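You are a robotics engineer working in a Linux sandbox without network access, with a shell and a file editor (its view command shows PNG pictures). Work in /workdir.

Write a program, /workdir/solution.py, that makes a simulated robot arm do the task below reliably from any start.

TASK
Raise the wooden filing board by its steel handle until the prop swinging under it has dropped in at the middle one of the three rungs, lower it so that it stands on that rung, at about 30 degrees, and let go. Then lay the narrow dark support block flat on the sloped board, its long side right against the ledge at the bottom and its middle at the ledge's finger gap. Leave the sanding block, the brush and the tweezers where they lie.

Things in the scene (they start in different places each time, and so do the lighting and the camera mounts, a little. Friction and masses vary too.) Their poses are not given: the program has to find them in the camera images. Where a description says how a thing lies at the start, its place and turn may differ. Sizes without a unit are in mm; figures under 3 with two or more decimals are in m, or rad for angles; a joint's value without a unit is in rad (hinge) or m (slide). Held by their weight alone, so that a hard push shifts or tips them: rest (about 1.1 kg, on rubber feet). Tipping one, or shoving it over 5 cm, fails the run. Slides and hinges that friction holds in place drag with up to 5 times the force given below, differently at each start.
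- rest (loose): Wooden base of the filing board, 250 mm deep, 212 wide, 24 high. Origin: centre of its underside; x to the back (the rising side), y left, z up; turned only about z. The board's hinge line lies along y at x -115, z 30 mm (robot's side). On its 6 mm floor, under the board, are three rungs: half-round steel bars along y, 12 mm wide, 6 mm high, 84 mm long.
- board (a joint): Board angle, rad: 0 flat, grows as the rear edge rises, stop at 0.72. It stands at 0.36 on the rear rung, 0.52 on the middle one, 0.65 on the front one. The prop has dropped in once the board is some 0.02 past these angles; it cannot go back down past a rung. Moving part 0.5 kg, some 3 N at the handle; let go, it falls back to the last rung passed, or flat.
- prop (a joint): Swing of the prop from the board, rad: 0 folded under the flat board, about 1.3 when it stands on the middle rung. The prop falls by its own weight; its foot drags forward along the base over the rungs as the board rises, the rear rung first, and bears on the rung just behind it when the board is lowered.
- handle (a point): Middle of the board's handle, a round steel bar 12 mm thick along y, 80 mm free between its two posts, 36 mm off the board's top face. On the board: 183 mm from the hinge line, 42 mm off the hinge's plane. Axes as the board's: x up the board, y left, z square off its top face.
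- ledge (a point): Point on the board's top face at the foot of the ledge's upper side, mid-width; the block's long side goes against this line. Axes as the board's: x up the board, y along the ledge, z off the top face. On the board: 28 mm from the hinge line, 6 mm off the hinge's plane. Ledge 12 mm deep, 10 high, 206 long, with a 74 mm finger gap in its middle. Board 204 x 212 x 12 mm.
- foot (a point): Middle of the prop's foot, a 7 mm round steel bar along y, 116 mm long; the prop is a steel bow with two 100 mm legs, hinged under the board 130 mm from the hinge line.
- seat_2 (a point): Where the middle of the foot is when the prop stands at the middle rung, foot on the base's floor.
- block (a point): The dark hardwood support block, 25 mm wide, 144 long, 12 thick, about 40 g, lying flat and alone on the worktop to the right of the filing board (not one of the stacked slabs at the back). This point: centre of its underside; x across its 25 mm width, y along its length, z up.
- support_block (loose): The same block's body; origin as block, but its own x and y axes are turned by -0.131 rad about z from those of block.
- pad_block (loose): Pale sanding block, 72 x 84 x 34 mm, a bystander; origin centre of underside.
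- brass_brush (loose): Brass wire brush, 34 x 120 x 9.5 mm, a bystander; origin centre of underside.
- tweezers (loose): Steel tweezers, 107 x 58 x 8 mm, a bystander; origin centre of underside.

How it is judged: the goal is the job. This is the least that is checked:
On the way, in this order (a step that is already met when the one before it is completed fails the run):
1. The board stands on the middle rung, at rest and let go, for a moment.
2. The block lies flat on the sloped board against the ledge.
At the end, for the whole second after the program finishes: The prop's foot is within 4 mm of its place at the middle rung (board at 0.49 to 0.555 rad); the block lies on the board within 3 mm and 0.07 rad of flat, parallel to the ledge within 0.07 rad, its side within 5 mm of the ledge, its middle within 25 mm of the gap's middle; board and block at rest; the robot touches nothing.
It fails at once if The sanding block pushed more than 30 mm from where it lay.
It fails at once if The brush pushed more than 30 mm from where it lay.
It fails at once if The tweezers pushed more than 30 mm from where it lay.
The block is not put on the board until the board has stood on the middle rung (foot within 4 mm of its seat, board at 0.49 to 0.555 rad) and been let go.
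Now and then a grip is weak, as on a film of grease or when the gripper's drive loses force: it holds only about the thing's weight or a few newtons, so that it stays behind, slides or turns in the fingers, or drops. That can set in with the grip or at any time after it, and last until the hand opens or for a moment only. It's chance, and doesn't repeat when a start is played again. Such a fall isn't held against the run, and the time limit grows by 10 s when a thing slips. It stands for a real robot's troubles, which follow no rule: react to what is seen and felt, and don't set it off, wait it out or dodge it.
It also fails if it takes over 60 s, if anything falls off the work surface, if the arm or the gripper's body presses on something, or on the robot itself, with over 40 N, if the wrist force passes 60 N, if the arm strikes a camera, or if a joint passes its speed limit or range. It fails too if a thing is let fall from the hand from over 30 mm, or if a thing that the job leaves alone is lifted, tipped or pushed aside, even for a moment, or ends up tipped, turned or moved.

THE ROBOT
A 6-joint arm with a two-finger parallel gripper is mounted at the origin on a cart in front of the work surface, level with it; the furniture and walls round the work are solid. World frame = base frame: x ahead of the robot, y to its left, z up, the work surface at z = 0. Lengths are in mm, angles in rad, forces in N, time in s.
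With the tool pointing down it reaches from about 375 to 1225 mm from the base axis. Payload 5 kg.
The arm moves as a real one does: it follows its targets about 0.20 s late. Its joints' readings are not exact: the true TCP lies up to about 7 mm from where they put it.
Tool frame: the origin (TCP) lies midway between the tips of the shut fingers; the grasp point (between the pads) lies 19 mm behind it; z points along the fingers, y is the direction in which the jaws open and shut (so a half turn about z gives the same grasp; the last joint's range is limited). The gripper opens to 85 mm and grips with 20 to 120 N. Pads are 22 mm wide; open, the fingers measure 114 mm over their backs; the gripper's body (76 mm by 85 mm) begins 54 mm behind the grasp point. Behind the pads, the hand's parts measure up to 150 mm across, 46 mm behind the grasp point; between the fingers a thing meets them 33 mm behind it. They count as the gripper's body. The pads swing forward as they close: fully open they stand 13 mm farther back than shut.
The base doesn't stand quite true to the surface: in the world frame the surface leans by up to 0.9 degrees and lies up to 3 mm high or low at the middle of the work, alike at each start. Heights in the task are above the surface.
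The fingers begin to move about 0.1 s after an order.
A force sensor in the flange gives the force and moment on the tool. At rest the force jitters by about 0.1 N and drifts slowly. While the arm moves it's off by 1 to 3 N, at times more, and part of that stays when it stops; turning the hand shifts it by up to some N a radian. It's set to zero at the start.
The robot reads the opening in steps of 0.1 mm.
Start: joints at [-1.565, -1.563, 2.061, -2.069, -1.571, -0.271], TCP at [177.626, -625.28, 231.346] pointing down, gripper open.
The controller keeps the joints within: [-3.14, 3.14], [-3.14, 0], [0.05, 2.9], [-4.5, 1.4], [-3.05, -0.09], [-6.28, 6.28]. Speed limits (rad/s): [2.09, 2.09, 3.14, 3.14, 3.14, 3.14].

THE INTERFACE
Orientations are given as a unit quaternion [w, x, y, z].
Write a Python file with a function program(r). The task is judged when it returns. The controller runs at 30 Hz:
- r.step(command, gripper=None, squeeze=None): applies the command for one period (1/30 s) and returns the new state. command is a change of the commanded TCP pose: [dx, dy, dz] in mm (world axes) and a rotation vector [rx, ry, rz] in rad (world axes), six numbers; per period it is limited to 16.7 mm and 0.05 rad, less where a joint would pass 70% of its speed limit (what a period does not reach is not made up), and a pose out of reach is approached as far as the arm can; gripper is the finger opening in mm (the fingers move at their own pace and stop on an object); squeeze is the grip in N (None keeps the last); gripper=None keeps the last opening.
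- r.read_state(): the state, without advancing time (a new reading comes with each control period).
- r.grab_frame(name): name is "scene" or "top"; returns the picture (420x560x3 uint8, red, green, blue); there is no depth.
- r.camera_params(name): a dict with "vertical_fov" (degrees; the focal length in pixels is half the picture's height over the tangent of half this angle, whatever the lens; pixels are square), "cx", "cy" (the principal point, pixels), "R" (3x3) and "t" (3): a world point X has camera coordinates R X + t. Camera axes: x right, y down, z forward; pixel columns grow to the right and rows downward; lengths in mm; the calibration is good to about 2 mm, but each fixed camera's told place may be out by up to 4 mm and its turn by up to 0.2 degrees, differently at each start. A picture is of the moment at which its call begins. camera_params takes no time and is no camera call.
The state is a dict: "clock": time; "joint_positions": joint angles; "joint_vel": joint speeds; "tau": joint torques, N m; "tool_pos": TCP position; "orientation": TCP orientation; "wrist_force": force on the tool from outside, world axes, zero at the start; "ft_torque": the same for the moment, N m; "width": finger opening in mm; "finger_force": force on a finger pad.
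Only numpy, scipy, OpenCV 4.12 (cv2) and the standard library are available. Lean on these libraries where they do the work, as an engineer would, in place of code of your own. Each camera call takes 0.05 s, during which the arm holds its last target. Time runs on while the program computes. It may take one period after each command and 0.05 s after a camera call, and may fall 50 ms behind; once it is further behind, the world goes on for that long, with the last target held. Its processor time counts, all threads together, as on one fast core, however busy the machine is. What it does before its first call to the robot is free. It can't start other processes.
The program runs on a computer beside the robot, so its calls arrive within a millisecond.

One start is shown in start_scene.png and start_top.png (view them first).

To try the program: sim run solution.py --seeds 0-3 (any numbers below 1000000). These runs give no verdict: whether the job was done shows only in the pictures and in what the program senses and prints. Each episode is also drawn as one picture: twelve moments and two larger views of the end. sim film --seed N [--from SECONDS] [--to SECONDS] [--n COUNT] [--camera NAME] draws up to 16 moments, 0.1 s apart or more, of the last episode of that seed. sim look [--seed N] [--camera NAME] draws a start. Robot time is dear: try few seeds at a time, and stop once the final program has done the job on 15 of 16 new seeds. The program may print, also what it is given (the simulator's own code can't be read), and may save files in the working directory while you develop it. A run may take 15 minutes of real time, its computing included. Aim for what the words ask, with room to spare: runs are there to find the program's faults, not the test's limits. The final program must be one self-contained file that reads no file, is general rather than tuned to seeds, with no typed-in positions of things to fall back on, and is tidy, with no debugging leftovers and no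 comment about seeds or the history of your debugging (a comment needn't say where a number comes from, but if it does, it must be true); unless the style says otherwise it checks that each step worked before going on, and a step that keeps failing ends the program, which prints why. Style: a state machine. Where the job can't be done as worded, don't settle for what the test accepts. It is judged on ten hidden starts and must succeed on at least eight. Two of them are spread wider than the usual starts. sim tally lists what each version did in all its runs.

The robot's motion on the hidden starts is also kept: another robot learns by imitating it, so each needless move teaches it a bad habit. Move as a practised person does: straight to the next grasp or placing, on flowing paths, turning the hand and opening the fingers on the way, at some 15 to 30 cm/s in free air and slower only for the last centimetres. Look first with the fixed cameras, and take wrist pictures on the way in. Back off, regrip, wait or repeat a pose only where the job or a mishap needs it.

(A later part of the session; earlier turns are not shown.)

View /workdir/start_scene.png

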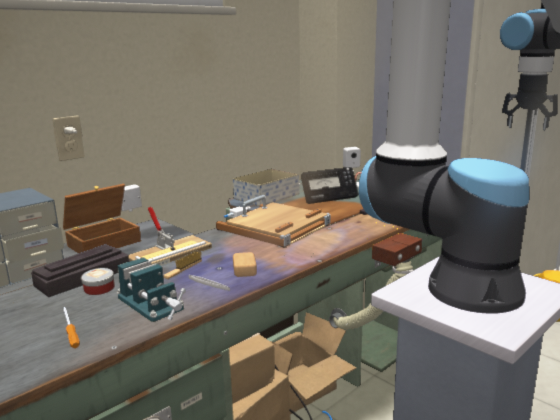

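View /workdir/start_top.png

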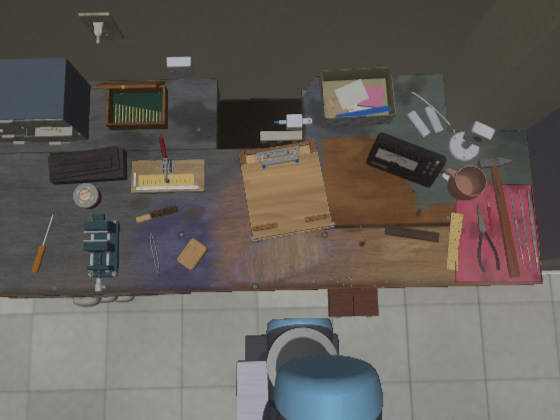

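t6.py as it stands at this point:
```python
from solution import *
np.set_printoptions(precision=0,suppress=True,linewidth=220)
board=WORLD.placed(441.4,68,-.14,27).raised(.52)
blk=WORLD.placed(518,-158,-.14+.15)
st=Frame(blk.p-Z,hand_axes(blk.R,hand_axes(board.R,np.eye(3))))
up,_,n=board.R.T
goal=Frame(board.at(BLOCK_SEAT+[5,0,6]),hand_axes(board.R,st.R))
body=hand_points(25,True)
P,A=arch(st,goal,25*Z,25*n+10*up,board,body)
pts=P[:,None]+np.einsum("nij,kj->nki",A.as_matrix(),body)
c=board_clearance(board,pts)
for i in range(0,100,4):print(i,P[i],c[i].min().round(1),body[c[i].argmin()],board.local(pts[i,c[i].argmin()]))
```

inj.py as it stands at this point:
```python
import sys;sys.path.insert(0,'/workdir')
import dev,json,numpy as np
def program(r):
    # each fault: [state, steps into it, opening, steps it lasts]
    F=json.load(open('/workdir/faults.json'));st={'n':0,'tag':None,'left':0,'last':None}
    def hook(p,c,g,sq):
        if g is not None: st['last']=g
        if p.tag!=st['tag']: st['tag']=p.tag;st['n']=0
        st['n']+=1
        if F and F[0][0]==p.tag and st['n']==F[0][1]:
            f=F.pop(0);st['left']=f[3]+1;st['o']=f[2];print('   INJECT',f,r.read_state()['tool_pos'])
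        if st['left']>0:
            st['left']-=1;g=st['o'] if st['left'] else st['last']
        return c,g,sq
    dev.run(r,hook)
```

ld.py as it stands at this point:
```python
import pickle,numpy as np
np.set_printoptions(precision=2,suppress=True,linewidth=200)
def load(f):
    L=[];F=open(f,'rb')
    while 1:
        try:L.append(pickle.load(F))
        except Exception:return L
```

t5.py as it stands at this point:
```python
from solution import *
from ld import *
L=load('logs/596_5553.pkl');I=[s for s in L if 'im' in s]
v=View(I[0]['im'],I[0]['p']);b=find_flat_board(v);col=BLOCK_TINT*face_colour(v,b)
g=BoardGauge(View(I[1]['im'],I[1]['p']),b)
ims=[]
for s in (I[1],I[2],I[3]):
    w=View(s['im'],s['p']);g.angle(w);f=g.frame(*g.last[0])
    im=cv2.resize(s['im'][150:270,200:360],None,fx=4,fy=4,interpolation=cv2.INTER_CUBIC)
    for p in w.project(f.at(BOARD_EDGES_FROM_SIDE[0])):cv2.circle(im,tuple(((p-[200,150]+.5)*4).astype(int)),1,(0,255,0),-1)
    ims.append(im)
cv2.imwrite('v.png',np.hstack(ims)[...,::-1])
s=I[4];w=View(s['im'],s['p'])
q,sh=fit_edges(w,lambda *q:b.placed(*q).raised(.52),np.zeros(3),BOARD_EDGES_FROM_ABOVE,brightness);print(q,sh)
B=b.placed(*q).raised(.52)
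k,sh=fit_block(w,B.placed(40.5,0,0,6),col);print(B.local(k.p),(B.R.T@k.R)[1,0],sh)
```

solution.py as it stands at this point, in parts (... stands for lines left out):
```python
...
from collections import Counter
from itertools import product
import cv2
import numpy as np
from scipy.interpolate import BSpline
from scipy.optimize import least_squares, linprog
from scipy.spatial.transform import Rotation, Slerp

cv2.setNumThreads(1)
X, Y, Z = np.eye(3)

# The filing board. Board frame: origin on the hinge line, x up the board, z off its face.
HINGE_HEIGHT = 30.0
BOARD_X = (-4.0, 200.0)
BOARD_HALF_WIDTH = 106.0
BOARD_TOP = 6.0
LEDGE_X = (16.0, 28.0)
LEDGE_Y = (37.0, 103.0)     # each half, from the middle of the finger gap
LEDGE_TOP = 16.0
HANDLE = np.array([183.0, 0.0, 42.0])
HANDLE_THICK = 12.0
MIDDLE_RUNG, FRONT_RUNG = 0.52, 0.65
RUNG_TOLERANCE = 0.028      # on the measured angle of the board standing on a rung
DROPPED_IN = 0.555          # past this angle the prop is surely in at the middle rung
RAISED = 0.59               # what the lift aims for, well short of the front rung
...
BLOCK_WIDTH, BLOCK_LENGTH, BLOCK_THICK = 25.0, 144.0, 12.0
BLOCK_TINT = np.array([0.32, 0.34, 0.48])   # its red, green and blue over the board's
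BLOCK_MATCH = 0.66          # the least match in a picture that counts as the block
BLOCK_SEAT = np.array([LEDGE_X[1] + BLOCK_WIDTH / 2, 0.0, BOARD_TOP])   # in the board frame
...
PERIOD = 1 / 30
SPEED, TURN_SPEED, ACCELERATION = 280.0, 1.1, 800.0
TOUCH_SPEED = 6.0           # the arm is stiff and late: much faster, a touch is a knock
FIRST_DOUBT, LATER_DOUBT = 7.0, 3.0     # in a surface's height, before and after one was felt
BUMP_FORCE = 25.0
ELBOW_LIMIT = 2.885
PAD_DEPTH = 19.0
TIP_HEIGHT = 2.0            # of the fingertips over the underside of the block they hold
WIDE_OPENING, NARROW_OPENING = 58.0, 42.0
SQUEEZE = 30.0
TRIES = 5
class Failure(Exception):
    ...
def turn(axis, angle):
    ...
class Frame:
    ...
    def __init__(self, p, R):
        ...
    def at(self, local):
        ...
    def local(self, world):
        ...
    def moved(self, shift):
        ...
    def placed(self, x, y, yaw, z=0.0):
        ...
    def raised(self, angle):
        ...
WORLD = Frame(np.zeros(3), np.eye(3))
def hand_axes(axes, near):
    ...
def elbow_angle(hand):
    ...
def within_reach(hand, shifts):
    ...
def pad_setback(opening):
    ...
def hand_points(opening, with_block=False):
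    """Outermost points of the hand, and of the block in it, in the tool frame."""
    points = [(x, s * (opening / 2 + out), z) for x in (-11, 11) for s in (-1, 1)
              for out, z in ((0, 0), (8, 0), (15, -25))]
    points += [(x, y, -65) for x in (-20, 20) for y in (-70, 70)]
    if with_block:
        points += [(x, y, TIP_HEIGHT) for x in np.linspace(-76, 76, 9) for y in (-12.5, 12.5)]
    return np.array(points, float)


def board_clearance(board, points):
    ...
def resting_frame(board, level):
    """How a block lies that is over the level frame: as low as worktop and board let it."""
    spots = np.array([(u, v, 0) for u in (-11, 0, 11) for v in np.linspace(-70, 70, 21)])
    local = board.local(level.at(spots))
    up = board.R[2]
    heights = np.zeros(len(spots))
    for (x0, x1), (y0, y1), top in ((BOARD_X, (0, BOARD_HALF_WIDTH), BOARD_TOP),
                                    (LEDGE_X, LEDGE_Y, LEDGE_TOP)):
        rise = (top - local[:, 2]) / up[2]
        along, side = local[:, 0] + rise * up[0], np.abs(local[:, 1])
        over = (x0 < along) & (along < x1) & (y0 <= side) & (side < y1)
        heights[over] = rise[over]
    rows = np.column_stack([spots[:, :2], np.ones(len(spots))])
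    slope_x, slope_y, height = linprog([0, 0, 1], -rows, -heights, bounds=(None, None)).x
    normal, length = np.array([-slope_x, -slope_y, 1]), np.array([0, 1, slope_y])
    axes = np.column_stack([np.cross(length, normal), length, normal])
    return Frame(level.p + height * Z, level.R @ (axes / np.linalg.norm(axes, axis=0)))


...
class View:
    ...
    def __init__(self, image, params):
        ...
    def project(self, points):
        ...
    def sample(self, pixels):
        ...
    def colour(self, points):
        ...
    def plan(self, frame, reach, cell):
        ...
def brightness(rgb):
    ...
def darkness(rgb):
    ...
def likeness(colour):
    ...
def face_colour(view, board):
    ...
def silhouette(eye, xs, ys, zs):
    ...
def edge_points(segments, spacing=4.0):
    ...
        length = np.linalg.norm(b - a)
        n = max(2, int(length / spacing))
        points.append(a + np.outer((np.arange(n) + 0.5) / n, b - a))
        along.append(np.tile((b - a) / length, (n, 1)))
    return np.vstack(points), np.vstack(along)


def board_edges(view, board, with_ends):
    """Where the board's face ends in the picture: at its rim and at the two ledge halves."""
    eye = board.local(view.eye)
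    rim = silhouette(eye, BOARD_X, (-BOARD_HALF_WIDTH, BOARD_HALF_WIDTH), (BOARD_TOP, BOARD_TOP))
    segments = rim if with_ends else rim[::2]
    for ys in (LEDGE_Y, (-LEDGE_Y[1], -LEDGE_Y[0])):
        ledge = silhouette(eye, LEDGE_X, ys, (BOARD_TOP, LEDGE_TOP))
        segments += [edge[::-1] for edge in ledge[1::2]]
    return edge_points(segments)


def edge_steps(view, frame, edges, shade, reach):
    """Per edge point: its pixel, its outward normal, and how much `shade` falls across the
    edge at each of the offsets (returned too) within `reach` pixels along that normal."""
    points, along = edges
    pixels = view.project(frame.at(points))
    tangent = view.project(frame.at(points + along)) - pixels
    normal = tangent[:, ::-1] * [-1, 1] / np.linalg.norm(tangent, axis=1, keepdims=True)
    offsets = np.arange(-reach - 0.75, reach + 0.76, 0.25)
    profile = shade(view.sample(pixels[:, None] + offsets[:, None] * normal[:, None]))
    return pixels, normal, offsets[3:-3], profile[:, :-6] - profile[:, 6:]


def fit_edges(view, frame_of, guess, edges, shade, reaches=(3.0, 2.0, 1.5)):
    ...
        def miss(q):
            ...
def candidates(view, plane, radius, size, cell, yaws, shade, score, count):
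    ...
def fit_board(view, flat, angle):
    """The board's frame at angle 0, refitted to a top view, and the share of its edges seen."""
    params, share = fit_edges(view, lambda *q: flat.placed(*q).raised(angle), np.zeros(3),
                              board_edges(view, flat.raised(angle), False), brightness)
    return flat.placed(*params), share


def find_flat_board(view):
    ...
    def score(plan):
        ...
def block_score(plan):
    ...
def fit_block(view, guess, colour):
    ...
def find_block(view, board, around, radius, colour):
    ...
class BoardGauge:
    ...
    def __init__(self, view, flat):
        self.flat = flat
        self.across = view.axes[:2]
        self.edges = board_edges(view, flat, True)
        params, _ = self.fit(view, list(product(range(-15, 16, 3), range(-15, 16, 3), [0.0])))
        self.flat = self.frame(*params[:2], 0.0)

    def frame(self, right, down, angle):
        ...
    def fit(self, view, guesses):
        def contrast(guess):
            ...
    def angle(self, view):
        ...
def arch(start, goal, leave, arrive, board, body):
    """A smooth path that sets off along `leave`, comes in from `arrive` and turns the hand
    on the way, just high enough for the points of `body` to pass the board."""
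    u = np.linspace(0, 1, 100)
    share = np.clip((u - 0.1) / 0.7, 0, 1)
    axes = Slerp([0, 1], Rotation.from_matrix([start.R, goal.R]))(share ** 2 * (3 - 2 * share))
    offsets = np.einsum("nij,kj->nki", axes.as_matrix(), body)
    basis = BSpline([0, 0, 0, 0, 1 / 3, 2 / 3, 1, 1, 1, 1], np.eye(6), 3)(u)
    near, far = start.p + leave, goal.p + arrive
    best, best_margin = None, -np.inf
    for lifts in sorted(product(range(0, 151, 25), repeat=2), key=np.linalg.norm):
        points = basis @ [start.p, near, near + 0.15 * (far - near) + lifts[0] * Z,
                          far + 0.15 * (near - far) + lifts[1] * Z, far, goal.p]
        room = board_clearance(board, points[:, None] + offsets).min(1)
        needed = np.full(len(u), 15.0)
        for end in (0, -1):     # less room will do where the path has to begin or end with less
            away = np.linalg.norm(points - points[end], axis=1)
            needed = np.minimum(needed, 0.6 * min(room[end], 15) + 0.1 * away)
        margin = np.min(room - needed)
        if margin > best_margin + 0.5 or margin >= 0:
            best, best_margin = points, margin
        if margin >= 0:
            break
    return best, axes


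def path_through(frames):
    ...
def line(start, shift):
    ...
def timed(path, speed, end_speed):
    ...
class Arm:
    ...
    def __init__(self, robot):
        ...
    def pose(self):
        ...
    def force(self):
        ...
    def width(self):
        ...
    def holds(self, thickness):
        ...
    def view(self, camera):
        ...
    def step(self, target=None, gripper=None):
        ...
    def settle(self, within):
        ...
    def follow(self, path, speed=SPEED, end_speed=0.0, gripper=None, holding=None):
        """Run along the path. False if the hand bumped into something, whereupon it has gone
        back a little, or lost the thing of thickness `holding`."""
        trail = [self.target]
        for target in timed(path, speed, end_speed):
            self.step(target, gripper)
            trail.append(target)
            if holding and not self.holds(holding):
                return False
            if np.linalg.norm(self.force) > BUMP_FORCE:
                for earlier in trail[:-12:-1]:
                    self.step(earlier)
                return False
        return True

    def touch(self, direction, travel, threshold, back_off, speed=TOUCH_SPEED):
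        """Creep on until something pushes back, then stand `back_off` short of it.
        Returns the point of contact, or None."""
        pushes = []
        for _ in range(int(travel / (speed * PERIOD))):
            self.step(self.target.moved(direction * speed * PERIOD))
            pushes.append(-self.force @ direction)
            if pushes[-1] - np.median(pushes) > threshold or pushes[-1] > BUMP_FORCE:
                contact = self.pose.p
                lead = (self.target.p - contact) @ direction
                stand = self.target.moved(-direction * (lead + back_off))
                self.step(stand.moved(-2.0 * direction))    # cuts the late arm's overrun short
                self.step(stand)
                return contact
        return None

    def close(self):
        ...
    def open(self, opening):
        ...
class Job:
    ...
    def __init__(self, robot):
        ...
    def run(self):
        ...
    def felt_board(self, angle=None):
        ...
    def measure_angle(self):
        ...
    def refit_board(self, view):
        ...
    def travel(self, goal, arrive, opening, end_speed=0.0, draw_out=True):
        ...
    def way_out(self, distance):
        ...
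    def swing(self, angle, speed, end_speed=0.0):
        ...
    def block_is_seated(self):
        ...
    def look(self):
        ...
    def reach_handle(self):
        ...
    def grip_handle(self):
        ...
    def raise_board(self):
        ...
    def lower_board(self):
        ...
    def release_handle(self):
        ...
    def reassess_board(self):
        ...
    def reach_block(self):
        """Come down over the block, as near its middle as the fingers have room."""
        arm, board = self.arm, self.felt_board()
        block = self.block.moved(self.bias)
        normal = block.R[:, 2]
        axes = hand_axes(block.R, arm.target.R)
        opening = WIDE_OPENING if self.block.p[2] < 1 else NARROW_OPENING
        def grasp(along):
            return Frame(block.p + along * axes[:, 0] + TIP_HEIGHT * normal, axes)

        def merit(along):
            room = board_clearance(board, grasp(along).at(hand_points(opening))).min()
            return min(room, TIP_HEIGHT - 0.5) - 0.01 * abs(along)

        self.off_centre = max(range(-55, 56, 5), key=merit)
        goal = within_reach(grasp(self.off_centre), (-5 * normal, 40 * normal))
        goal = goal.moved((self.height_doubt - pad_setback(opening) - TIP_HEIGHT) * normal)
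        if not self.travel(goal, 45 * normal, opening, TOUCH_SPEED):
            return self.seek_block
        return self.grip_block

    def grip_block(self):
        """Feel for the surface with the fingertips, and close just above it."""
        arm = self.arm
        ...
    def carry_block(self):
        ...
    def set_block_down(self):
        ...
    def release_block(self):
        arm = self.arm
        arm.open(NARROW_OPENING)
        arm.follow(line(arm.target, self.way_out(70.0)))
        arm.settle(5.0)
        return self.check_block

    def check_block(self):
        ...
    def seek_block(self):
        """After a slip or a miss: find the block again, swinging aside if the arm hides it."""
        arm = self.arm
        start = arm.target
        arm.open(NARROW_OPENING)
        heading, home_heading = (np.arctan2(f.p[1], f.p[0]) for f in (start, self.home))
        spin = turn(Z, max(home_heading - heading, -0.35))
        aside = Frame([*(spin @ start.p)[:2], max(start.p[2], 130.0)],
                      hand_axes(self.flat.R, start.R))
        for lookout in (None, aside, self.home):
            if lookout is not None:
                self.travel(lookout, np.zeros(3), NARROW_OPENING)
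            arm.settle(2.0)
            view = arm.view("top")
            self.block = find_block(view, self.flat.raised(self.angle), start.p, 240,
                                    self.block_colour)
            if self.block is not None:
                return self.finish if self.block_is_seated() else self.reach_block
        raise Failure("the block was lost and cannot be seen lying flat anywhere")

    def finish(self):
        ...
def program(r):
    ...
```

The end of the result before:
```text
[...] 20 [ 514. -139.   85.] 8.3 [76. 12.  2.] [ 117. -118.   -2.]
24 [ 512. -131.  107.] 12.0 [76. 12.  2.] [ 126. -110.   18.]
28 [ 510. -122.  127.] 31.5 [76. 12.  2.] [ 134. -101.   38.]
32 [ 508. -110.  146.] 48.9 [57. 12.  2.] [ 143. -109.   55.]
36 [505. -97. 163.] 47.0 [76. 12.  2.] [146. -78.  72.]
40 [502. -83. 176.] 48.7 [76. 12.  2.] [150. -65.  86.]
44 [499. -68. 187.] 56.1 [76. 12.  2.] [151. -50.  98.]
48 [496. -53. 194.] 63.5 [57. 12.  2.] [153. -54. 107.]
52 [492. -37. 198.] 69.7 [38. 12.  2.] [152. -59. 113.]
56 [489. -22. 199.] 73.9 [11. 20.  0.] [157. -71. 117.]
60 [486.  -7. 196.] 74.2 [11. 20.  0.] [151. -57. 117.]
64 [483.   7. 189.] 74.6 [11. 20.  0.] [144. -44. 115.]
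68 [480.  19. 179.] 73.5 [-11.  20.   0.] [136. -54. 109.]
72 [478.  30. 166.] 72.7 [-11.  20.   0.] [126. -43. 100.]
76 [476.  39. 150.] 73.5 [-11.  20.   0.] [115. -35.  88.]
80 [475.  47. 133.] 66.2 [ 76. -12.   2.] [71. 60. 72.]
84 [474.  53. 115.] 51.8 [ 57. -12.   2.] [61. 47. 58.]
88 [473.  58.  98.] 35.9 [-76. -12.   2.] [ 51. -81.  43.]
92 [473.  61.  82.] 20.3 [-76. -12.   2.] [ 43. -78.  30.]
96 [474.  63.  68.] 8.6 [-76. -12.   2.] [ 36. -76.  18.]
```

```bash
cd /workdir; python3 - <<'E'
s=open('solution.py').read()
a=s.index("    near, far = start.p + leave");b=s.index("        room = board_clearance(board, points[:, None]")
s=s[:a]+'''    out = leave / np.linalg.norm(leave) if leave.any() else Z
    far = goal.p + arrive
    paths = []
    for stretch, early, late in product(range(0, 121, 30), range(0, 101, 25), range(0, 91, 30)):
        near = start.p + leave + stretch * out
        paths.append(basis @ [start.p, near, near + 0.15 * (far - near) + early * Z,
                              far + 0.15 * (near - far) + late * Z, far, goal.p])
    paths.sort(key=lambda points: np.linalg.norm(np.diff(points, axis=0), axis=1).sum())
    best, best_margin = None, -np.inf
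    for points in paths:
'''+s[b:]
s=s.replace('''on the way, just high enough for the points of `body` to pass the board."""''','''on the way: the shortest of its kind on which the points of `body` pass the board."""''')
open('solution.py','w').write(s)
E
python3 t6.py | cut -c1-40; cat > t7.py <<'E'
from solution import *
import solution as S,time
np.set_printoptions(precision=0,suppress=True,linewidth=220)
rng=np.random.default_rng(0);rows=[]
for k in range(400):
    flat=WORLD.placed(rng.uniform(390,510),rng.uniform(-60,160),rng.uniform(-.35,.35),27);board=flat.raised(.52)
    blk=WORLD.placed(rng.uniform(385,550),rng.uniform(-360,-90),rng.uniform(0,np.pi))
    if board_clearance(flat,blk.at([(x,y,0) for x in(-12,12) for y in(-72,0,72)])).min()<15:continue
    up,_,n=board.R.T
    h=Frame(board.at(HANDLE-19*Z),hand_axes(board.R,hand_axes(np.eye(3),np.eye(3))))
    st=Frame(blk.p,hand_axes(blk.R,h.R))
    seat0=Frame(board.at(BLOCK_SEAT+[0,0,2]),hand_axes(board.R,st.R));seat=within_reach(seat0,(-4*(up+n),50*n))
    o=[]
    for a in((h,st,35*n,45*Z,board,hand_points(58)),(st,seat.moved(5*up+4*n),25*Z,25*n+10*up,board,hand_points(25,True))):
        t=time.process_time();P,A=arch(*a);t=time.process_time()-t
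        c=board_clearance(board,P[:,None]+np.einsum("nij,kj->nki",A.as_matrix(),a[-1])).min(1)
        T=timed((P,A),SPEED,6)
        o+=[P[:,2].max(),c[10:90].min(),c.min(),t*1000,len(T)/3,100*max(elbow_angle(f) for f in T)]
    rows.append(o+[100*np.arccos(min(1,seat.R[:,2]@seat0.R[:,2]))])
print('zmax cmid cmin ms dsec elbow | x2 | untilt');print(np.percentile(rows,[0,2,10,50,90,98,100],axis=0),len(rows))
E
python3 t7.py
```

```text
0 [ 518. -158.   -1.] 26.1 [76. 12.  2.]
4 [ 518. -157.   36.] 25.4 [76. 12.  2.]
8 [ 517. -155.   66.] 23.3 [76. 12.  2.]
12 [ 517. -151.   87.] 19.7 [76. 12.  2.
16 [ 515. -146.  103.] 16.0 [76. 12.  2.
20 [ 514. -139.  113.] 18.4 [76. 12.  2.
24 [ 512. -131.  119.] 22.9 [76. 12.  2.
28 [ 510. -122.  122.] 26.9 [76. 12.  2.
32 [ 508. -110.  122.] 28.1 [57. 12.  2.
36 [505. -97. 121.] 29.2 [38. 12.  2.] [
40 [502. -83. 119.] 29.5 [38. 12.  2.] [
44 [499. -68. 117.] 29.4 [11. 20.  0.] [
48 [496. -53. 113.] 29.2 [ 0. 12.  2.] [
52 [492. -37. 110.] 29.3 [ 0. 12.  2.] [
56 [489. -22. 106.] 28.9 [-19.  12.   2.
60 [486.  -7. 102.] 28.6 [-38.  12.   2.
64 [483.   7.  99.] 28.4 [-57.  12.   2.
68 [480.  19.  96.] 28.4 [-57.  12.   2.
72 [478.  30.  93.] 28.3 [-76.  12.   2.
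76 [476.  39.  90.] 25.9 [-11. -20.   0.
80 [475.  47.  88.] 24.7 [-11. -20.   0.
84 [474.  53.  84.] 22.7 [-76. -12.   2.
88 [473.  58.  80.] 18.1 [-76. -12.   2.
92 [473.  61.  74.] 12.8 [-76. -12.   2.
96 [474.  63.  67.] 7.6 [-76. -12.   2.]
zmax cmid cmin ms dsec elbow | x2 | untilt
[[158.   0.   0.   4.  16. 244.  80.   0.   0.   5.  12. 263.   0.]
 [158.   6.   0.   5.  16. 245.  80.  12.   0.   5.  13. 267.   0.]
 [165.  15.  15.   5.  17. 248.  80.  14.   4.   5.  15. 271.   0.]
 [166.  16.  16.   6.  20. 257.  91.  15.   4.   8.  19. 279.   0.]
 [175.  22.  17.  12.  23. 263. 117.  18.   4.  30.  22. 286.   2.]
 [215.  22.  17.  37.  24. 267. 175.  19.   4.  70.  23. 287.   6.]
 [283.  23.  17.  80.  27. 269. 182.  21.   4. 129.  25. 288.  10.]] 346
```

```bash
cd /workdir; python3 - <<'E'
s=open('solution.py').read()
def R(a,b):
    global s
    assert s.count(a)==1,a
    s=s.replace(a,b)
R("    if with_block:\n","    points += [(x, y, -73) for x in (-38, 38) for y in (-43, 43)]\n    if with_block:\n")
R("        opening = WIDE_OPENING if self.block.p[2] < 1 else NARROW_OPENING\n","        on_worktop = self.block.p[2] < 1\n        opening, wanted = (WIDE_OPENING, 8.0) if on_worktop else (NARROW_OPENING, TIP_HEIGHT - 0.5)\n")
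a=s.index("        def merit(along)");b=s.index("        self.off_centre = max(")
s=s[:a]+'''        def merit(along):
            points = grasp(along).at(hand_points(opening))
            room = min(board_clearance(board, points).min(), wanted)
            if not on_worktop:      # keep the fingers from the ends of the ledge halves too
                room = min(room, *(board_clearance(board, points + side * axes[:, 0]).min()
                                   for side in (-6, 6)))
            return room - 0.001 * abs(along) - 0.02 * max(abs(along) - 25, 0)

'''+s[b:]
R("""        arm.open(NARROW_OPENING)
        heading,""","""        arm.open(NARROW_OPENING)
        if board_clearance(self.felt_board(), arm.target.p) < 30:
            arm.follow(line(arm.target, self.way_out(60.0)))
        heading,""")
open('solution.py','w').write(s)
E
sed -i 's/if F and F\[0\]\[0\]==p.tag and st\[.n.\]==F\[0\]\[1\]:/if F and F[0][0]==p.tag and (st["n"]==F[0][1] if F[0][1]>0 else np.linalg.norm(p.job.felt_board().local(p.job.arm.pose.p)-[40,0,8])<-F[0][1]):/' inj.py
cat > flt.sh <<'E'
grep -v -E "^ +[0-9.]+ (look|grip_handle|finish|check|release|lower)|The board stands|refit|printed"
E
echo '[["carry_block",-85,27,5]]' > faults.json; sim run inj.py --seeds 7,11| sh flt.sh; echo '[["carry_block",-150,27,5]]' > faults.json; sim run inj.py --seeds 12,13| sh flt.sh
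```

```text
seed 7: ran (25.23 s, 0.18 s of it while the program computed)
  peaks (forces smoothed over 0.04 s; joint_speed as a share of its limit): {'wrist_N': 34.56, 'joint_speed': 0.63}
    log 324_5306
    0.23 reach_handle
    4.67 raise_board
         measure_angle 0.5774307865989836
         touch after 2.9 at [577.876  80.141 139.989] bias [-2.34   0.252  0.   ]
         measure_angle 0.5153094147813843
    7.62 reach_block
    9.72 grip_block
         touch after 9.9 at [ 503.845 -319.43    -7.45 ] bias [-2.34   0.252  0.   ]
    12.13 carry_block
       INJECT ['carry_block', -85, 27, 5] [471.388  22.87   98.671]
    14.20 set_block_down
         touch after -5.0 at [466.961  88.953  65.945] bias [-2.34   0.252 -2.868]
         touch after 2.8 at [465.884  92.205  62.5  ] bias [-2.34   0.252 -2.868]
    15.10 seek_block
         seat err [  4.201 -16.794   0.   ] skew 0.002
    16.32 reach_block
    16.98 grip_block
         touch after 5.8 at [469.901  74.88   50.601] bias [-2.34   0.252 -2.868]
    18.60 carry_block
    20.17 set_block_down
         touch after 4.8 at [474.685  92.646  56.016] bias [-2.34   0.252 -2.868]
         touch after 6.8 at [468.688  93.301  52.805] bias [-2.34   0.252 -2.868]
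         seat err [-0.883  0.2   -0.   ] skew 0.002
         measure_angle 0.5090090583151672
    DONE 23.2 bias [-2.34   0.252 -2.868]
seed 11: stopped at 24.13 s: the force at the wrist passed 60 N (24.13 s, 0.33 s of it while the program computed)
  peaks (forces smoothed over 0.04 s; joint_speed as a share of its limit): {'wrist_N': 65.78, 'joint_speed': 0.43}
    log 424_5573
    0.25 reach_handle
    4.72 raise_board
         measure_angle 0.6140568326508495
         touch after 2.5 at [578.069  93.599 140.282] bias [0. 0. 0.]
         measure_angle 0.5688474176525806
    7.55 reassess_board
         measure_angle 0.5650257305495203
    7.88 reach_handle
    9.08 raise_board
         measure_angle 0.6083608095889919
         touch after -3.7 at [577.347  92.859 145.913] bias [0. 0. 0.]
         measure_angle 0.4963329441502313
    10.15 reach_block
    12.08 grip_block
         touch after 9.4 at [ 430.923 -224.861   -7.017] bias [0. 0. 0.]
    14.43 carry_block
       INJECT ['carry_block', -85, 27, 5] [462.107  47.562 100.363]
    16.27 set_block_down
         touch after -3.7 at [471.243 112.565  64.746] bias [ 0.     0.    -2.435]
         touch after 2.0 at [470.797 114.75   62.547] bias [ 0.     0.    -2.435]
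    17.07 seek_block
         seat err [  1.399 -13.481   3.758] skew -0.015
    18.28 reach_block
    19.51 grip_block
         touch after -2.0 at [467.039 101.65   60.159] bias [ 0.     0.    -2.435]
    20.29 seek_block
         seat err [ -8.209 -14.253   4.282] skew -0.017
    22.79 reach_block
    23.98 grip_block
seed 7 drawn, picture: /workdir/pics/film_36_7.png
seed 11 drawn, picture: /workdir/pics/film_36_11.png
2 run
seed 12: stopped at 24.72 s: the force at the wrist passed 60 N (24.72 s, 0.26 s of it while the program computed)
  peaks (forces smoothed over 0.04 s; joint_speed as a share of its limit): {'wrist_N': 65.29, 'joint_speed': 0.47}
    log 281_5455
    0.17 reach_handle
    4.67 raise_board
         measure_angle 0.5708939539915515
         touch after 2.5 at [578.606  97.613 140.176] bias [-3.839  0.506  0.   ]
         measure_angle 0.5110976047092521
    7.51 reach_block
    9.38 grip_block
         touch after 9.6 at [ 462.878 -204.67    -7.224] bias [-3.839  0.506  0.   ]
    11.76 carry_block
    12.12 seek_block
         seat err [   4.754 -313.505  -66.48 ] skew -0.479
    13.92 reach_block
    15.12 grip_block
         touch after 3.0 at [ 461.346 -203.048   -7.24 ] bias [-3.839  0.506 -2.642]
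    16.40 carry_block
       INJECT ['carry_block', -150, 27, 5] [464.23  -19.561 104.459]
    17.93 seek_block
         seat err [ -1.691 -68.227   3.741] skew 0.004
    19.12 reach_block
    20.22 grip_block
         touch after -4.8 at [453.702  45.883  61.143] bias [-3.839  0.506 -2.642]
    20.93 seek_block
         seat err [ -8.407 -67.7     4.004] skew -0.017
    23.39 reach_block
    24.59 grip_block
seed 13: ran (34.36 s, 0.44 s of it while the program computed)
  peaks (forces smoothed over 0.04 s; joint_speed as a share of its limit): {'wrist_N': 31.67, 'joint_speed': 0.6}
    log 669_5324
    0.17 reach_handle
    4.61 raise_board
         measure_angle 0.5758257804278221
         touch after 2.5 at [599.608  70.578 140.191] bias [-10.031   0.947   0.   ]
         measure_angle 0.5179560555193656
    7.47 reach_block
    9.31 grip_block
         touch after 9.4 at [ 456.853 -214.605   -7.031] bias [-10.031   0.947   0.   ]
    11.66 carry_block
       INJECT ['carry_block', -150, 27, 5] [473.162 -57.53   78.636]
    13.06 seek_block
         seat err [ -1.379 -80.912   5.058] skew -0.018
    14.24 reach_block
    15.36 grip_block
         touch after None at None bias [-10.031   0.947  -2.449]
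    17.21 seek_block
         seat err [ -2.103 -79.157   5.659] skew -0.011
    19.81 reach_block
    20.98 grip_block
         touch after None at None bias [-10.031   0.947  -2.449]
    22.82 seek_block
         seat err [ -3.611 -74.746   3.354] skew -0.019
    25.48 reach_block
    26.61 grip_block
         touch after None at None bias [-10.031   0.947  -2.449]
    28.26 carry_block
    29.52 set_block_down
         touch after -0.3 at [487.929  66.646  61.05 ] bias [-10.031   0.947  -2.449]
         touch after 0.9 at [488.183  66.805  60.769] bias [-10.031   0.947  -2.449]
         touch after 6.4 at [481.908  67.503  57.953] bias [-10.031   0.947  -2.449]
         seat err [-1.447  0.052 -0.   ] skew 0.014
         measure_angle 0.5135284130720076
    DONE 32.3 bias [-10.031   0.947  -2.449]
seed 12 drawn, picture: /workdir/pics/film_38_12.png
seed 13 drawn, picture: /workdir/pics/film_38_13.png
2 run
```

```bash
cd /workdir; cat > t5.py <<'E'
from solution import *
from ld import *
import sys
L=load('logs/%s.pkl'%sys.argv[1]);I=[s for s in L if 'im' in s]
v=View(I[0]['im'],I[0]['p']);b=find_flat_board(v)
g=BoardGauge(View(I[1]['im'],I[1]['p']),b);print(g.flat.p-b.p)
ims=[]
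for s in [s for s in I if s['cam']=='scene'][:6]:
    w=View(s['im'],s['p']);q,sh=g.fit(w,[(0.,0.,a) for a in np.arange(0,.73,.02)]);f=g.frame(*q);print(q,sh)
    o=(w.project(b.at([100,0,40]))-[80,60]).astype(int)
    im=cv2.resize(s['im'][o[1]:o[1]+120,o[0]:o[0]+160],None,fx=4,fy=4,interpolation=cv2.INTER_CUBIC)
    for p in w.project(f.at(g.edges[0])):cv2.circle(im,tuple(((p-o+.5)*4).astype(int)),1,(0,255,0),-1)
    ims.append(im)
while len(ims)<6:ims.append(0*im)
cv2.imwrite('v.png',np.vstack([np.hstack(ims[:3]),np.hstack(ims[3:])])[...,::-1])
E
python3 t5.py 424_5573
cat > t8.py <<'E'
from solution import *
from ld import *
import sys
rows=[]
for n in sys.argv[1:]:
    I=[s for s in load('logs/%s.pkl'%n) if 'im' in s]
    b=find_flat_board(View(I[0]['im'],I[0]['p']));ims=[]
    for s in [s for s in I if s['tag'] in('seek_block',)][-5:]:
        w=View(s['im'],s['p']);o=(w.project(b.at([50,-30,20]))-[65,45]).astype(int)
        ims.append(cv2.resize(s['im'][o[1]:o[1]+90,o[0]:o[0]+130],None,fx=3,fy=3,interpolation=cv2.INTER_CUBIC))
    while len(ims)<5:ims.append(0*ims[0])
    rows.append(np.hstack(ims))
cv2.imwrite('v2.png',np.vstack(rows)[...,::-1])
E
python3 t8.py 424_5573 281_5455 669_5324 324_5306; sim film --seed 12 --from 17.4 --to 21 --n 12
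```

View /workdir/v.png

View /workdir/v2.png

View /workdir/pics/film_38_12.png

```text
[ 8.12 10.49 -3.53]
[-0.04 -0.02 -0.01] 0.7076923076923077
[ 3.59 -1.76  0.61] 0.6115384615384616
[ 2.12 -1.74  0.57] 0.6038461538461538
[ 2.5  -1.81  0.57] 0.6269230769230769
[ 0.04 -1.82  0.61] 0.5576923076923077
[ 7.61 -4.49  0.5 ] 0.7346153846153847
picture: /workdir/pics/part_2_12.png
```

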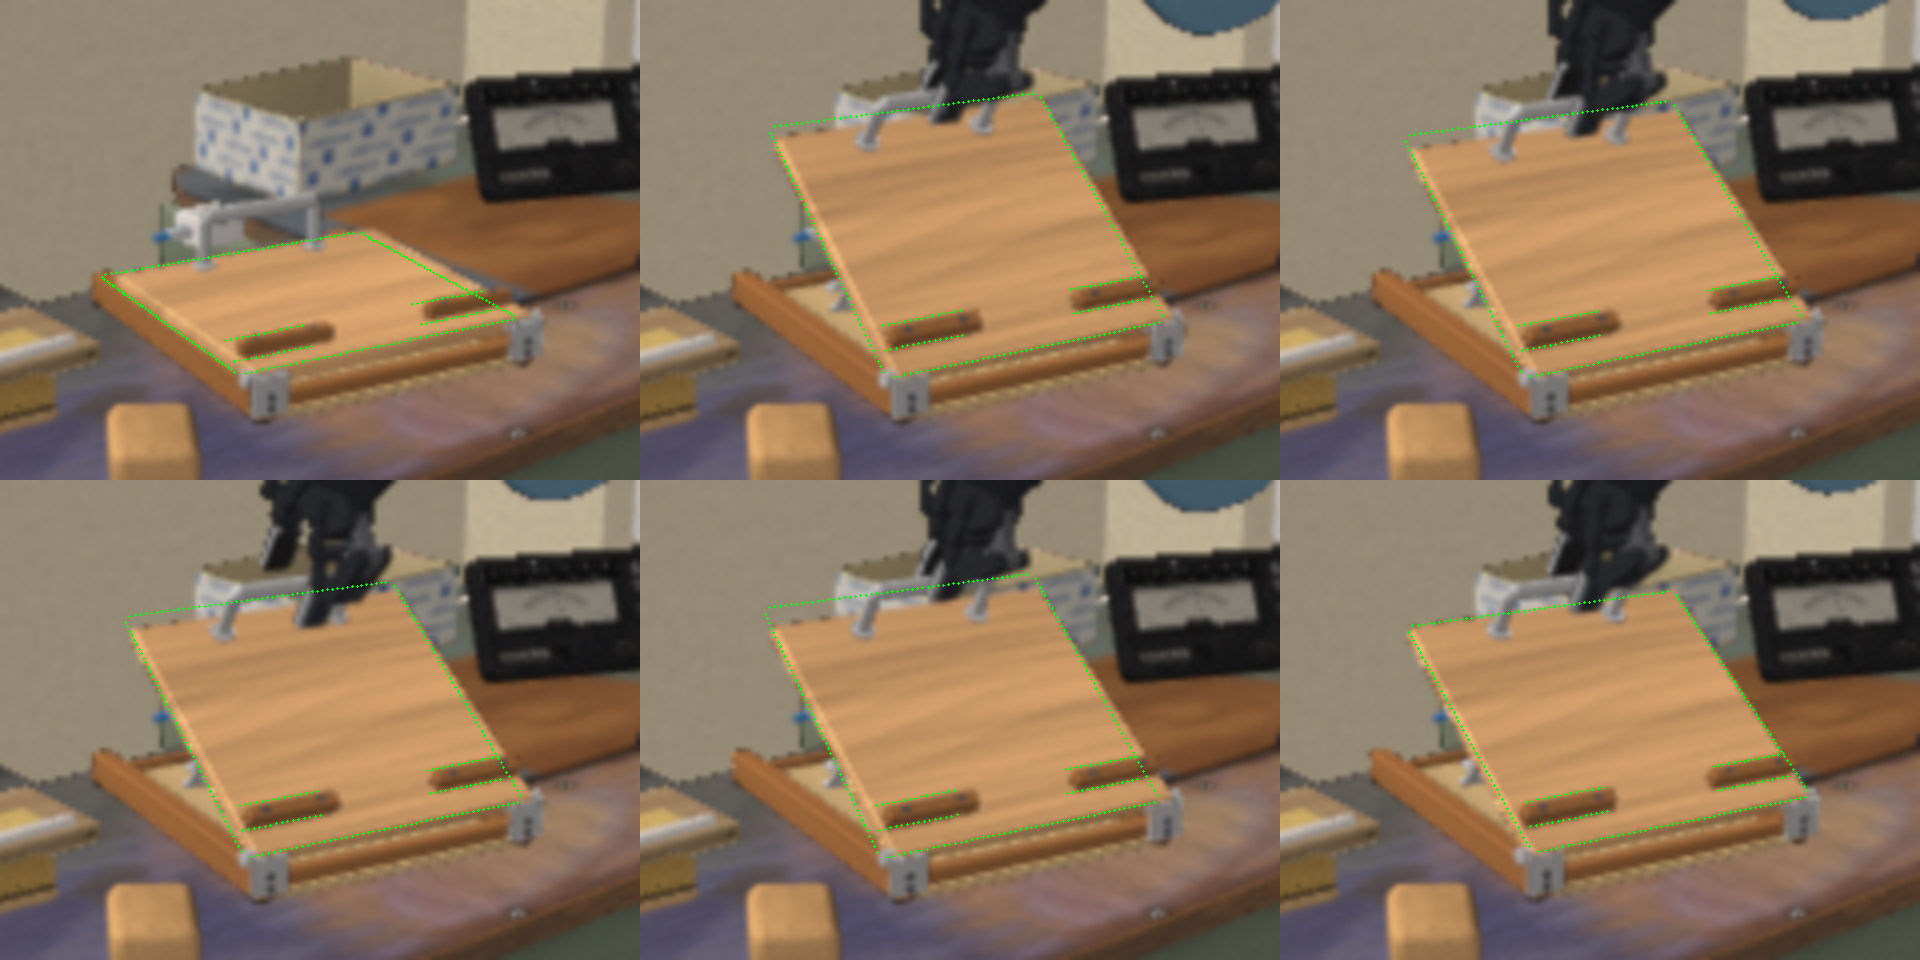

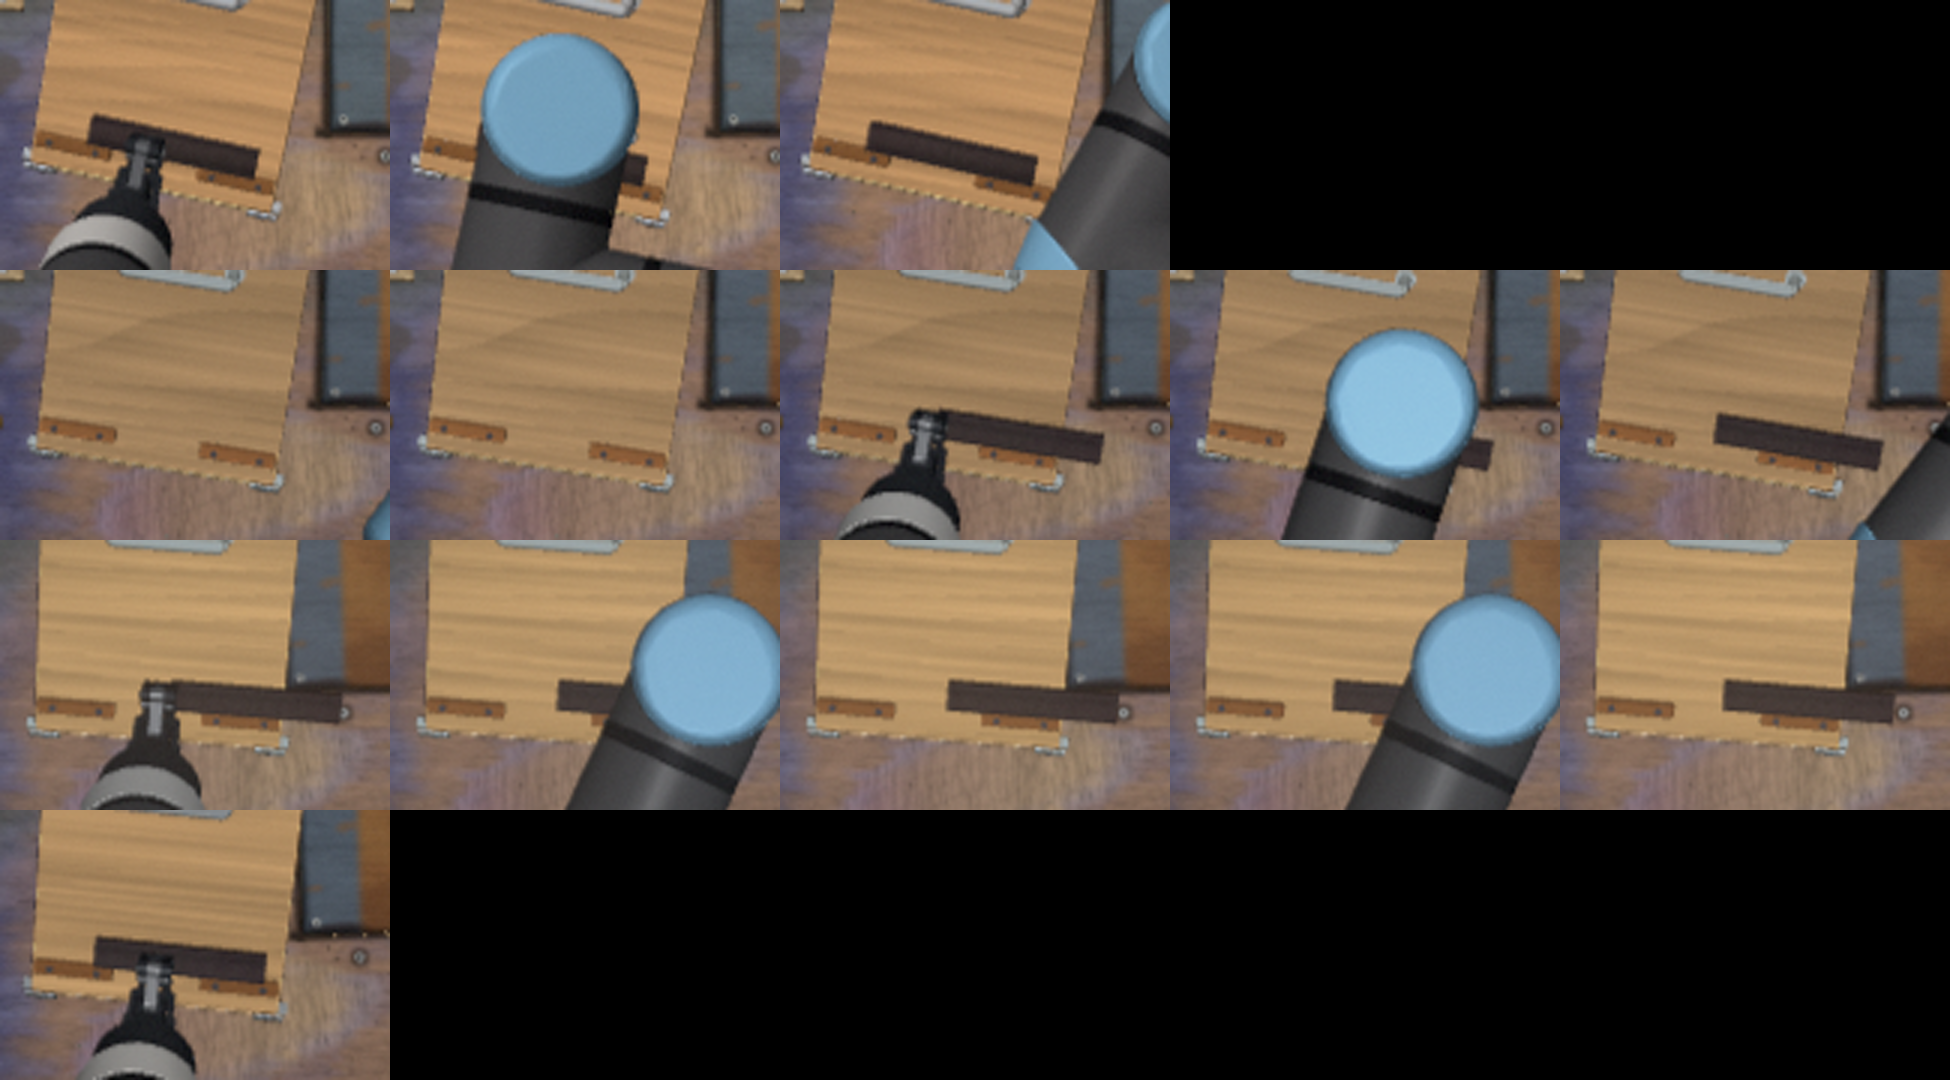

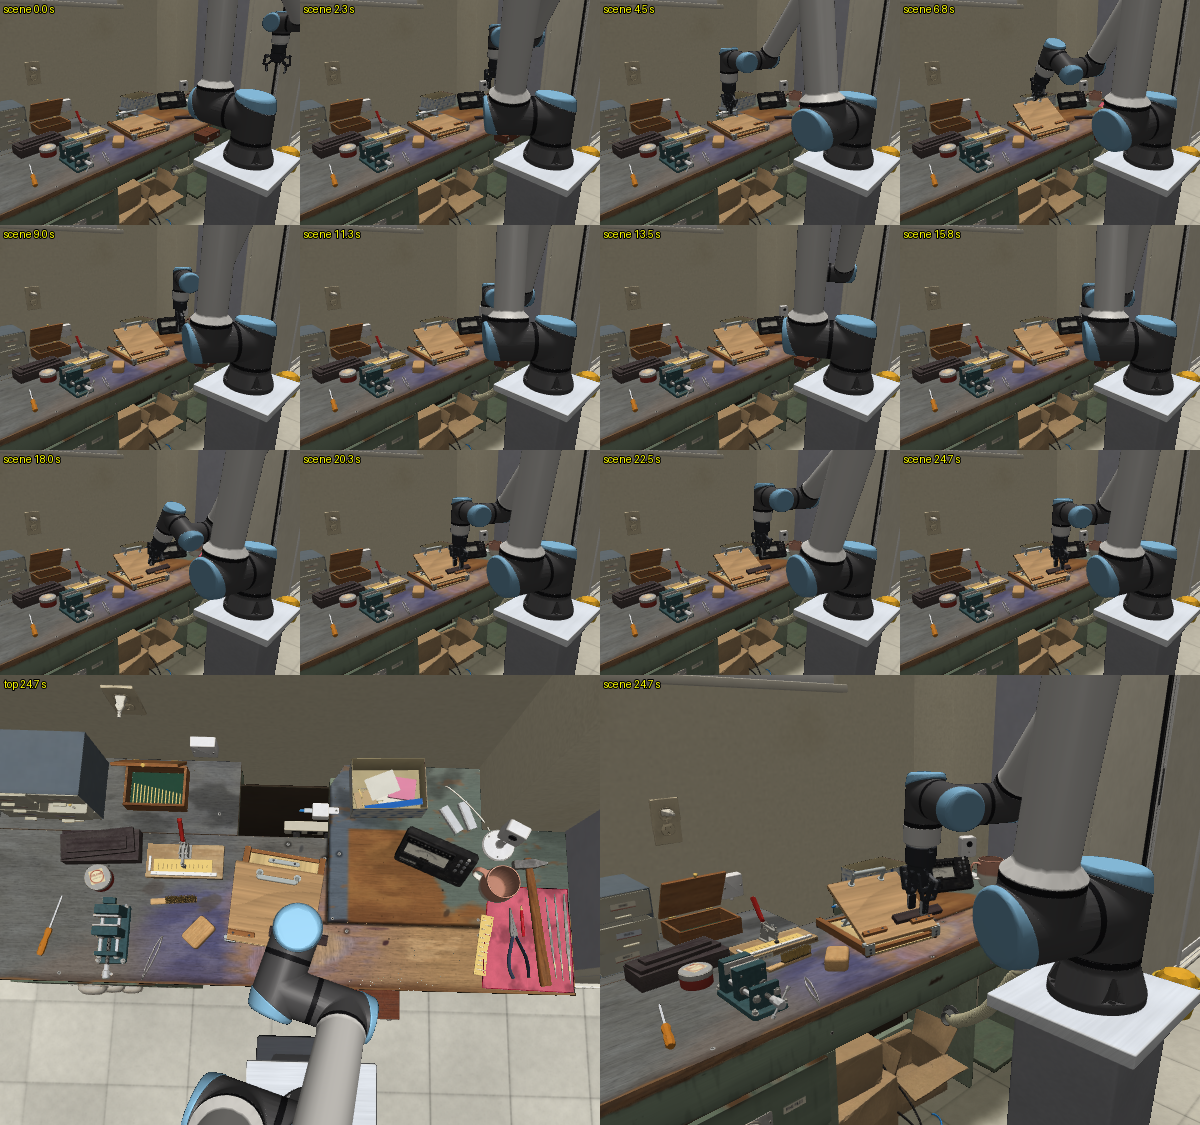

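```bash
cd /workdir; python3 - <<'E'
s=open('solution.py').read()
def R(a,b):
    global s
    assert s.count(a)==1,a
    s=s.replace(a,b)
a=s.index("def board_edges(");b=s.index("def edge_steps(")
s=s[:a]+'''def board_edges(view, board, rim_sides):
    """Where the board's face ends in the picture: at the chosen sides of its rim and at the
    two ledge halves."""
    eye = board.local(view.eye)
    rim = silhouette(eye, BOARD_X, (-BOARD_HALF_WIDTH, BOARD_HALF_WIDTH), (BOARD_TOP, BOARD_TOP))
    segments = [rim[side] for side in rim_sides]
    for ys in (LEDGE_Y, (-LEDGE_Y[1], -LEDGE_Y[0])):
        ledge = silhouette(eye, LEDGE_X, ys, (BOARD_TOP, LEDGE_TOP))
        segments += [ledge[side][::-1] for side in (REAR, FRONT)]
    return edge_points(segments)


'''+s[b:]
R("flat.raised(angle), False), brightness)","flat.raised(angle), (RIGHT, LEFT)), brightness)")
R("        self.edges = board_edges(view, flat, True)\n","        # On the near sides of the rim, the face runs into side faces of the same wood.\n        self.edges = board_edges(view, flat, (RIGHT, REAR))\n")
R("X, Y, Z = np.eye(3)\n","X, Y, Z = np.eye(3)\nRIGHT, REAR, LEFT, FRONT = range(4)\n")
a=s.index("    heights = np.zeros(len(spots))");b=s.index("    rows = np.column_stack([spots")
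s=s[:a]+'''    rise = (BOARD_TOP - local[:, 2]) / up[2]
    along = local[:, 0] + rise * up[0]
    heights = rise * ((BOARD_X[0] < along) & (along < BOARD_X[1])
                      & (np.abs(local[:, 1]) < BOARD_HALF_WIDTH))
'''+s[b:]
a=s.index('        """Run along the path.');b=s.index("    def touch(")
s=s[:a]+'''        """Run along the path. False if the hand bumped into something or lost the thing of
        thickness `holding`; the target is then taken back to where the late arm is."""
        trail = [self.target]
        for target in timed(path, speed, end_speed):
            self.step(target, gripper)
            bumped = np.linalg.norm(self.force) > BUMP_FORCE
            if bumped or (holding and not self.holds(holding)):
                for earlier in trail[::-1][:10 if bumped else 5]:
                    self.step(earlier)
                return False
            trail.append(target)
        return True

'''+s[b:]
R("range(-55, 56, 5)","range(-60, 61, 5)")
open('solution.py','w').write(s)
E
cat > t9.py <<'E'
from solution import *
from ld import *
import glob
for f in sorted(glob.glob('logs/*')):
    I=[s for s in load(f) if 'im' in s]
    b=find_flat_board(View(I[0]['im'],I[0]['p']));g=BoardGauge(View(I[1]['im'],I[1]['p']),b);o=[]
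    for s in [s for s in I if s['cam']=='scene']:
        q,sh=g.fit(View(s['im'],s['p']),[(0.,0.,a) for a in np.arange(0,.73,.02)]);o.append('%s %.3f(%.0f %.0f %.2f)'%(s['tag'][:3],q[2],q[0],q[1],sh))
    print(f[5:13],*o)
for f in sorted(glob.glob('data/g*')):
    d=pickle.load(open(f,'rb'));b=find_flat_board(View(d['top'],d['top_p']));s=View(d['scene'],d['scene_p']);g=BoardGauge(s,b)
    print(g.across@(g.flat.p-b.p),'%.3f %.2f'%(g.angle(s),g.fit(s,[(0.,0.,0.)])[1]),end=' | ')
E
python3 t9.py
```

```text
281_5455 loo -0.010(0 0 0.69) rai 0.572(-0 1 0.81) rel 0.511(-1 1 0.81)
292_5331 loo -0.011(0 0 0.81) rai 0.566(-0 1 0.90) rel 0.516(-0 1 0.91) fin 0.509(-1 -1 0.69) end 0.508(-1 -1 0.69)
324_5306 loo -0.013(0 0 0.78) rai 0.579(-0 1 0.84) rel 0.516(-1 1 0.84) fin 0.500(-5 -2 0.64) end 0.501(-5 -2 0.66)
424_5573 loo -0.010(-0 -0 0.87) rai 0.562(-1 0 0.83) rel 0.503(-1 -0 0.88) rea 0.501(-1 -0 0.88) rai 0.516(-1 -0 0.91) rel 0.501(-3 -1 0.86)
430_5399 loo -0.010(-0 0 0.81) rai 0.561(-0 0 0.87) rel 0.514(-1 0 0.85) fin 0.510(-1 -0 0.76) end 0.511(-1 -0 0.76)
520_5239 loo -0.012(0 0 0.79) rai 0.557(1 1 0.82) rai 0.582(1 0 0.81) rel 0.510(-0 0 0.83) fin 0.502(-0 -1 0.76) end 0.503(-0 -1 0.74)
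525_5475 loo -0.014(-0 0 0.82) rai 0.572(-0 1 0.87) rel 0.513(-1 1 0.88) fin 0.506(-2 -1 0.73) end 0.506(-2 -1 0.74)
533_5329 loo -0.017(0 -0 0.74) rai 0.575(0 1 0.88) rel 0.514(-1 1 0.88) fin 0.502(-0 -1 0.66) end 0.501(-1 -1 0.68)
568_5465 loo -0.016(0 0 0.74) rai 0.555(0 1 0.83) rel 0.511(-0 1 0.82) fin 0.505(-4 0 0.71) end 0.506(-3 0 0.71)
578_5370 loo -0.013(-0 0 0.72) rai 0.579(0 1 0.87) rel 0.519(-0 1 0.90) fin 0.511(-0 -0 0.74) end 0.511(-0 -0 0.73)
583_5479 loo -0.013(0 -0 0.82) rai 0.566(-1 0 0.80) rel 0.506(-2 -0 0.82) fin 0.504(-2 -1 0.63) end 0.502(-2 -1 0.61)
584_5455 loo -0.014(-0 0 0.78) rai 0.575(-0 1 0.86) rel 0.515(-1 0 0.88) fin 0.507(-1 -1 0.72) end 0.507(-1 -1 0.74)
586_5599 loo -0.013(0 -0 0.75) rea -0.013(0 -0 0.75) rea 0.346(-1 0 0.92) rai 0.577(-2 0 0.84) rel 0.514(-2 0 0.88) fin 0.504(-2 -1 0.66) end 0.503(-2 -1 0.68)
596_5553 loo -0.014(-0 0 0.76) rai 0.580(-0 0 0.84) low 0.515(-1 0 0.88) car 0.507(-1 -1 0.68) end 0.507(-1 -1 0.68)
669_5324 loo -0.011(0 -0 0.76) rai 0.576(-1 0 0.82) rel 0.517(-2 0 0.83) fin 0.509(-2 -1 0.74) end 0.508(-2 -1 0.72)
[7.4  3.25] -0.014 0.76 | [-1.72  1.17] -0.012 0.79 | [1.14 6.45] -0.008 0.77 | [-3.76 -3.61] -0.012 0.72 | [ 0.99 -2.83] -0.013 0.75 | [-3.59 -3.13] -0.016 0.75 | [-6.78 -3.47] -0.012 0.78 | [0.77 0.76] -0.013 0.76 | [2.28 2.77] -0.014 0.78 | [ 1.6  -4.37] -0.014 0.83 | [ 1.81 -0.83] -0.011 0.78 | [ 3.1  -2.05] -0.010 0.69 | [ 8.73 -0.03] -0.011 0.75 | [-1.76  0.63] -0.010 0.87 | [-0.91 -1.08] -0.008 0.88 | [-7.19  5.5 ] -0.017 0.74 | [-7.05 -1.84] -0.015 0.75 | [5.83 2.2 ] -0.014 0.74 | [5.85 1.31] -0.014 0.74 | [4.35 0.5 ] -0.013 0.82 |
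```

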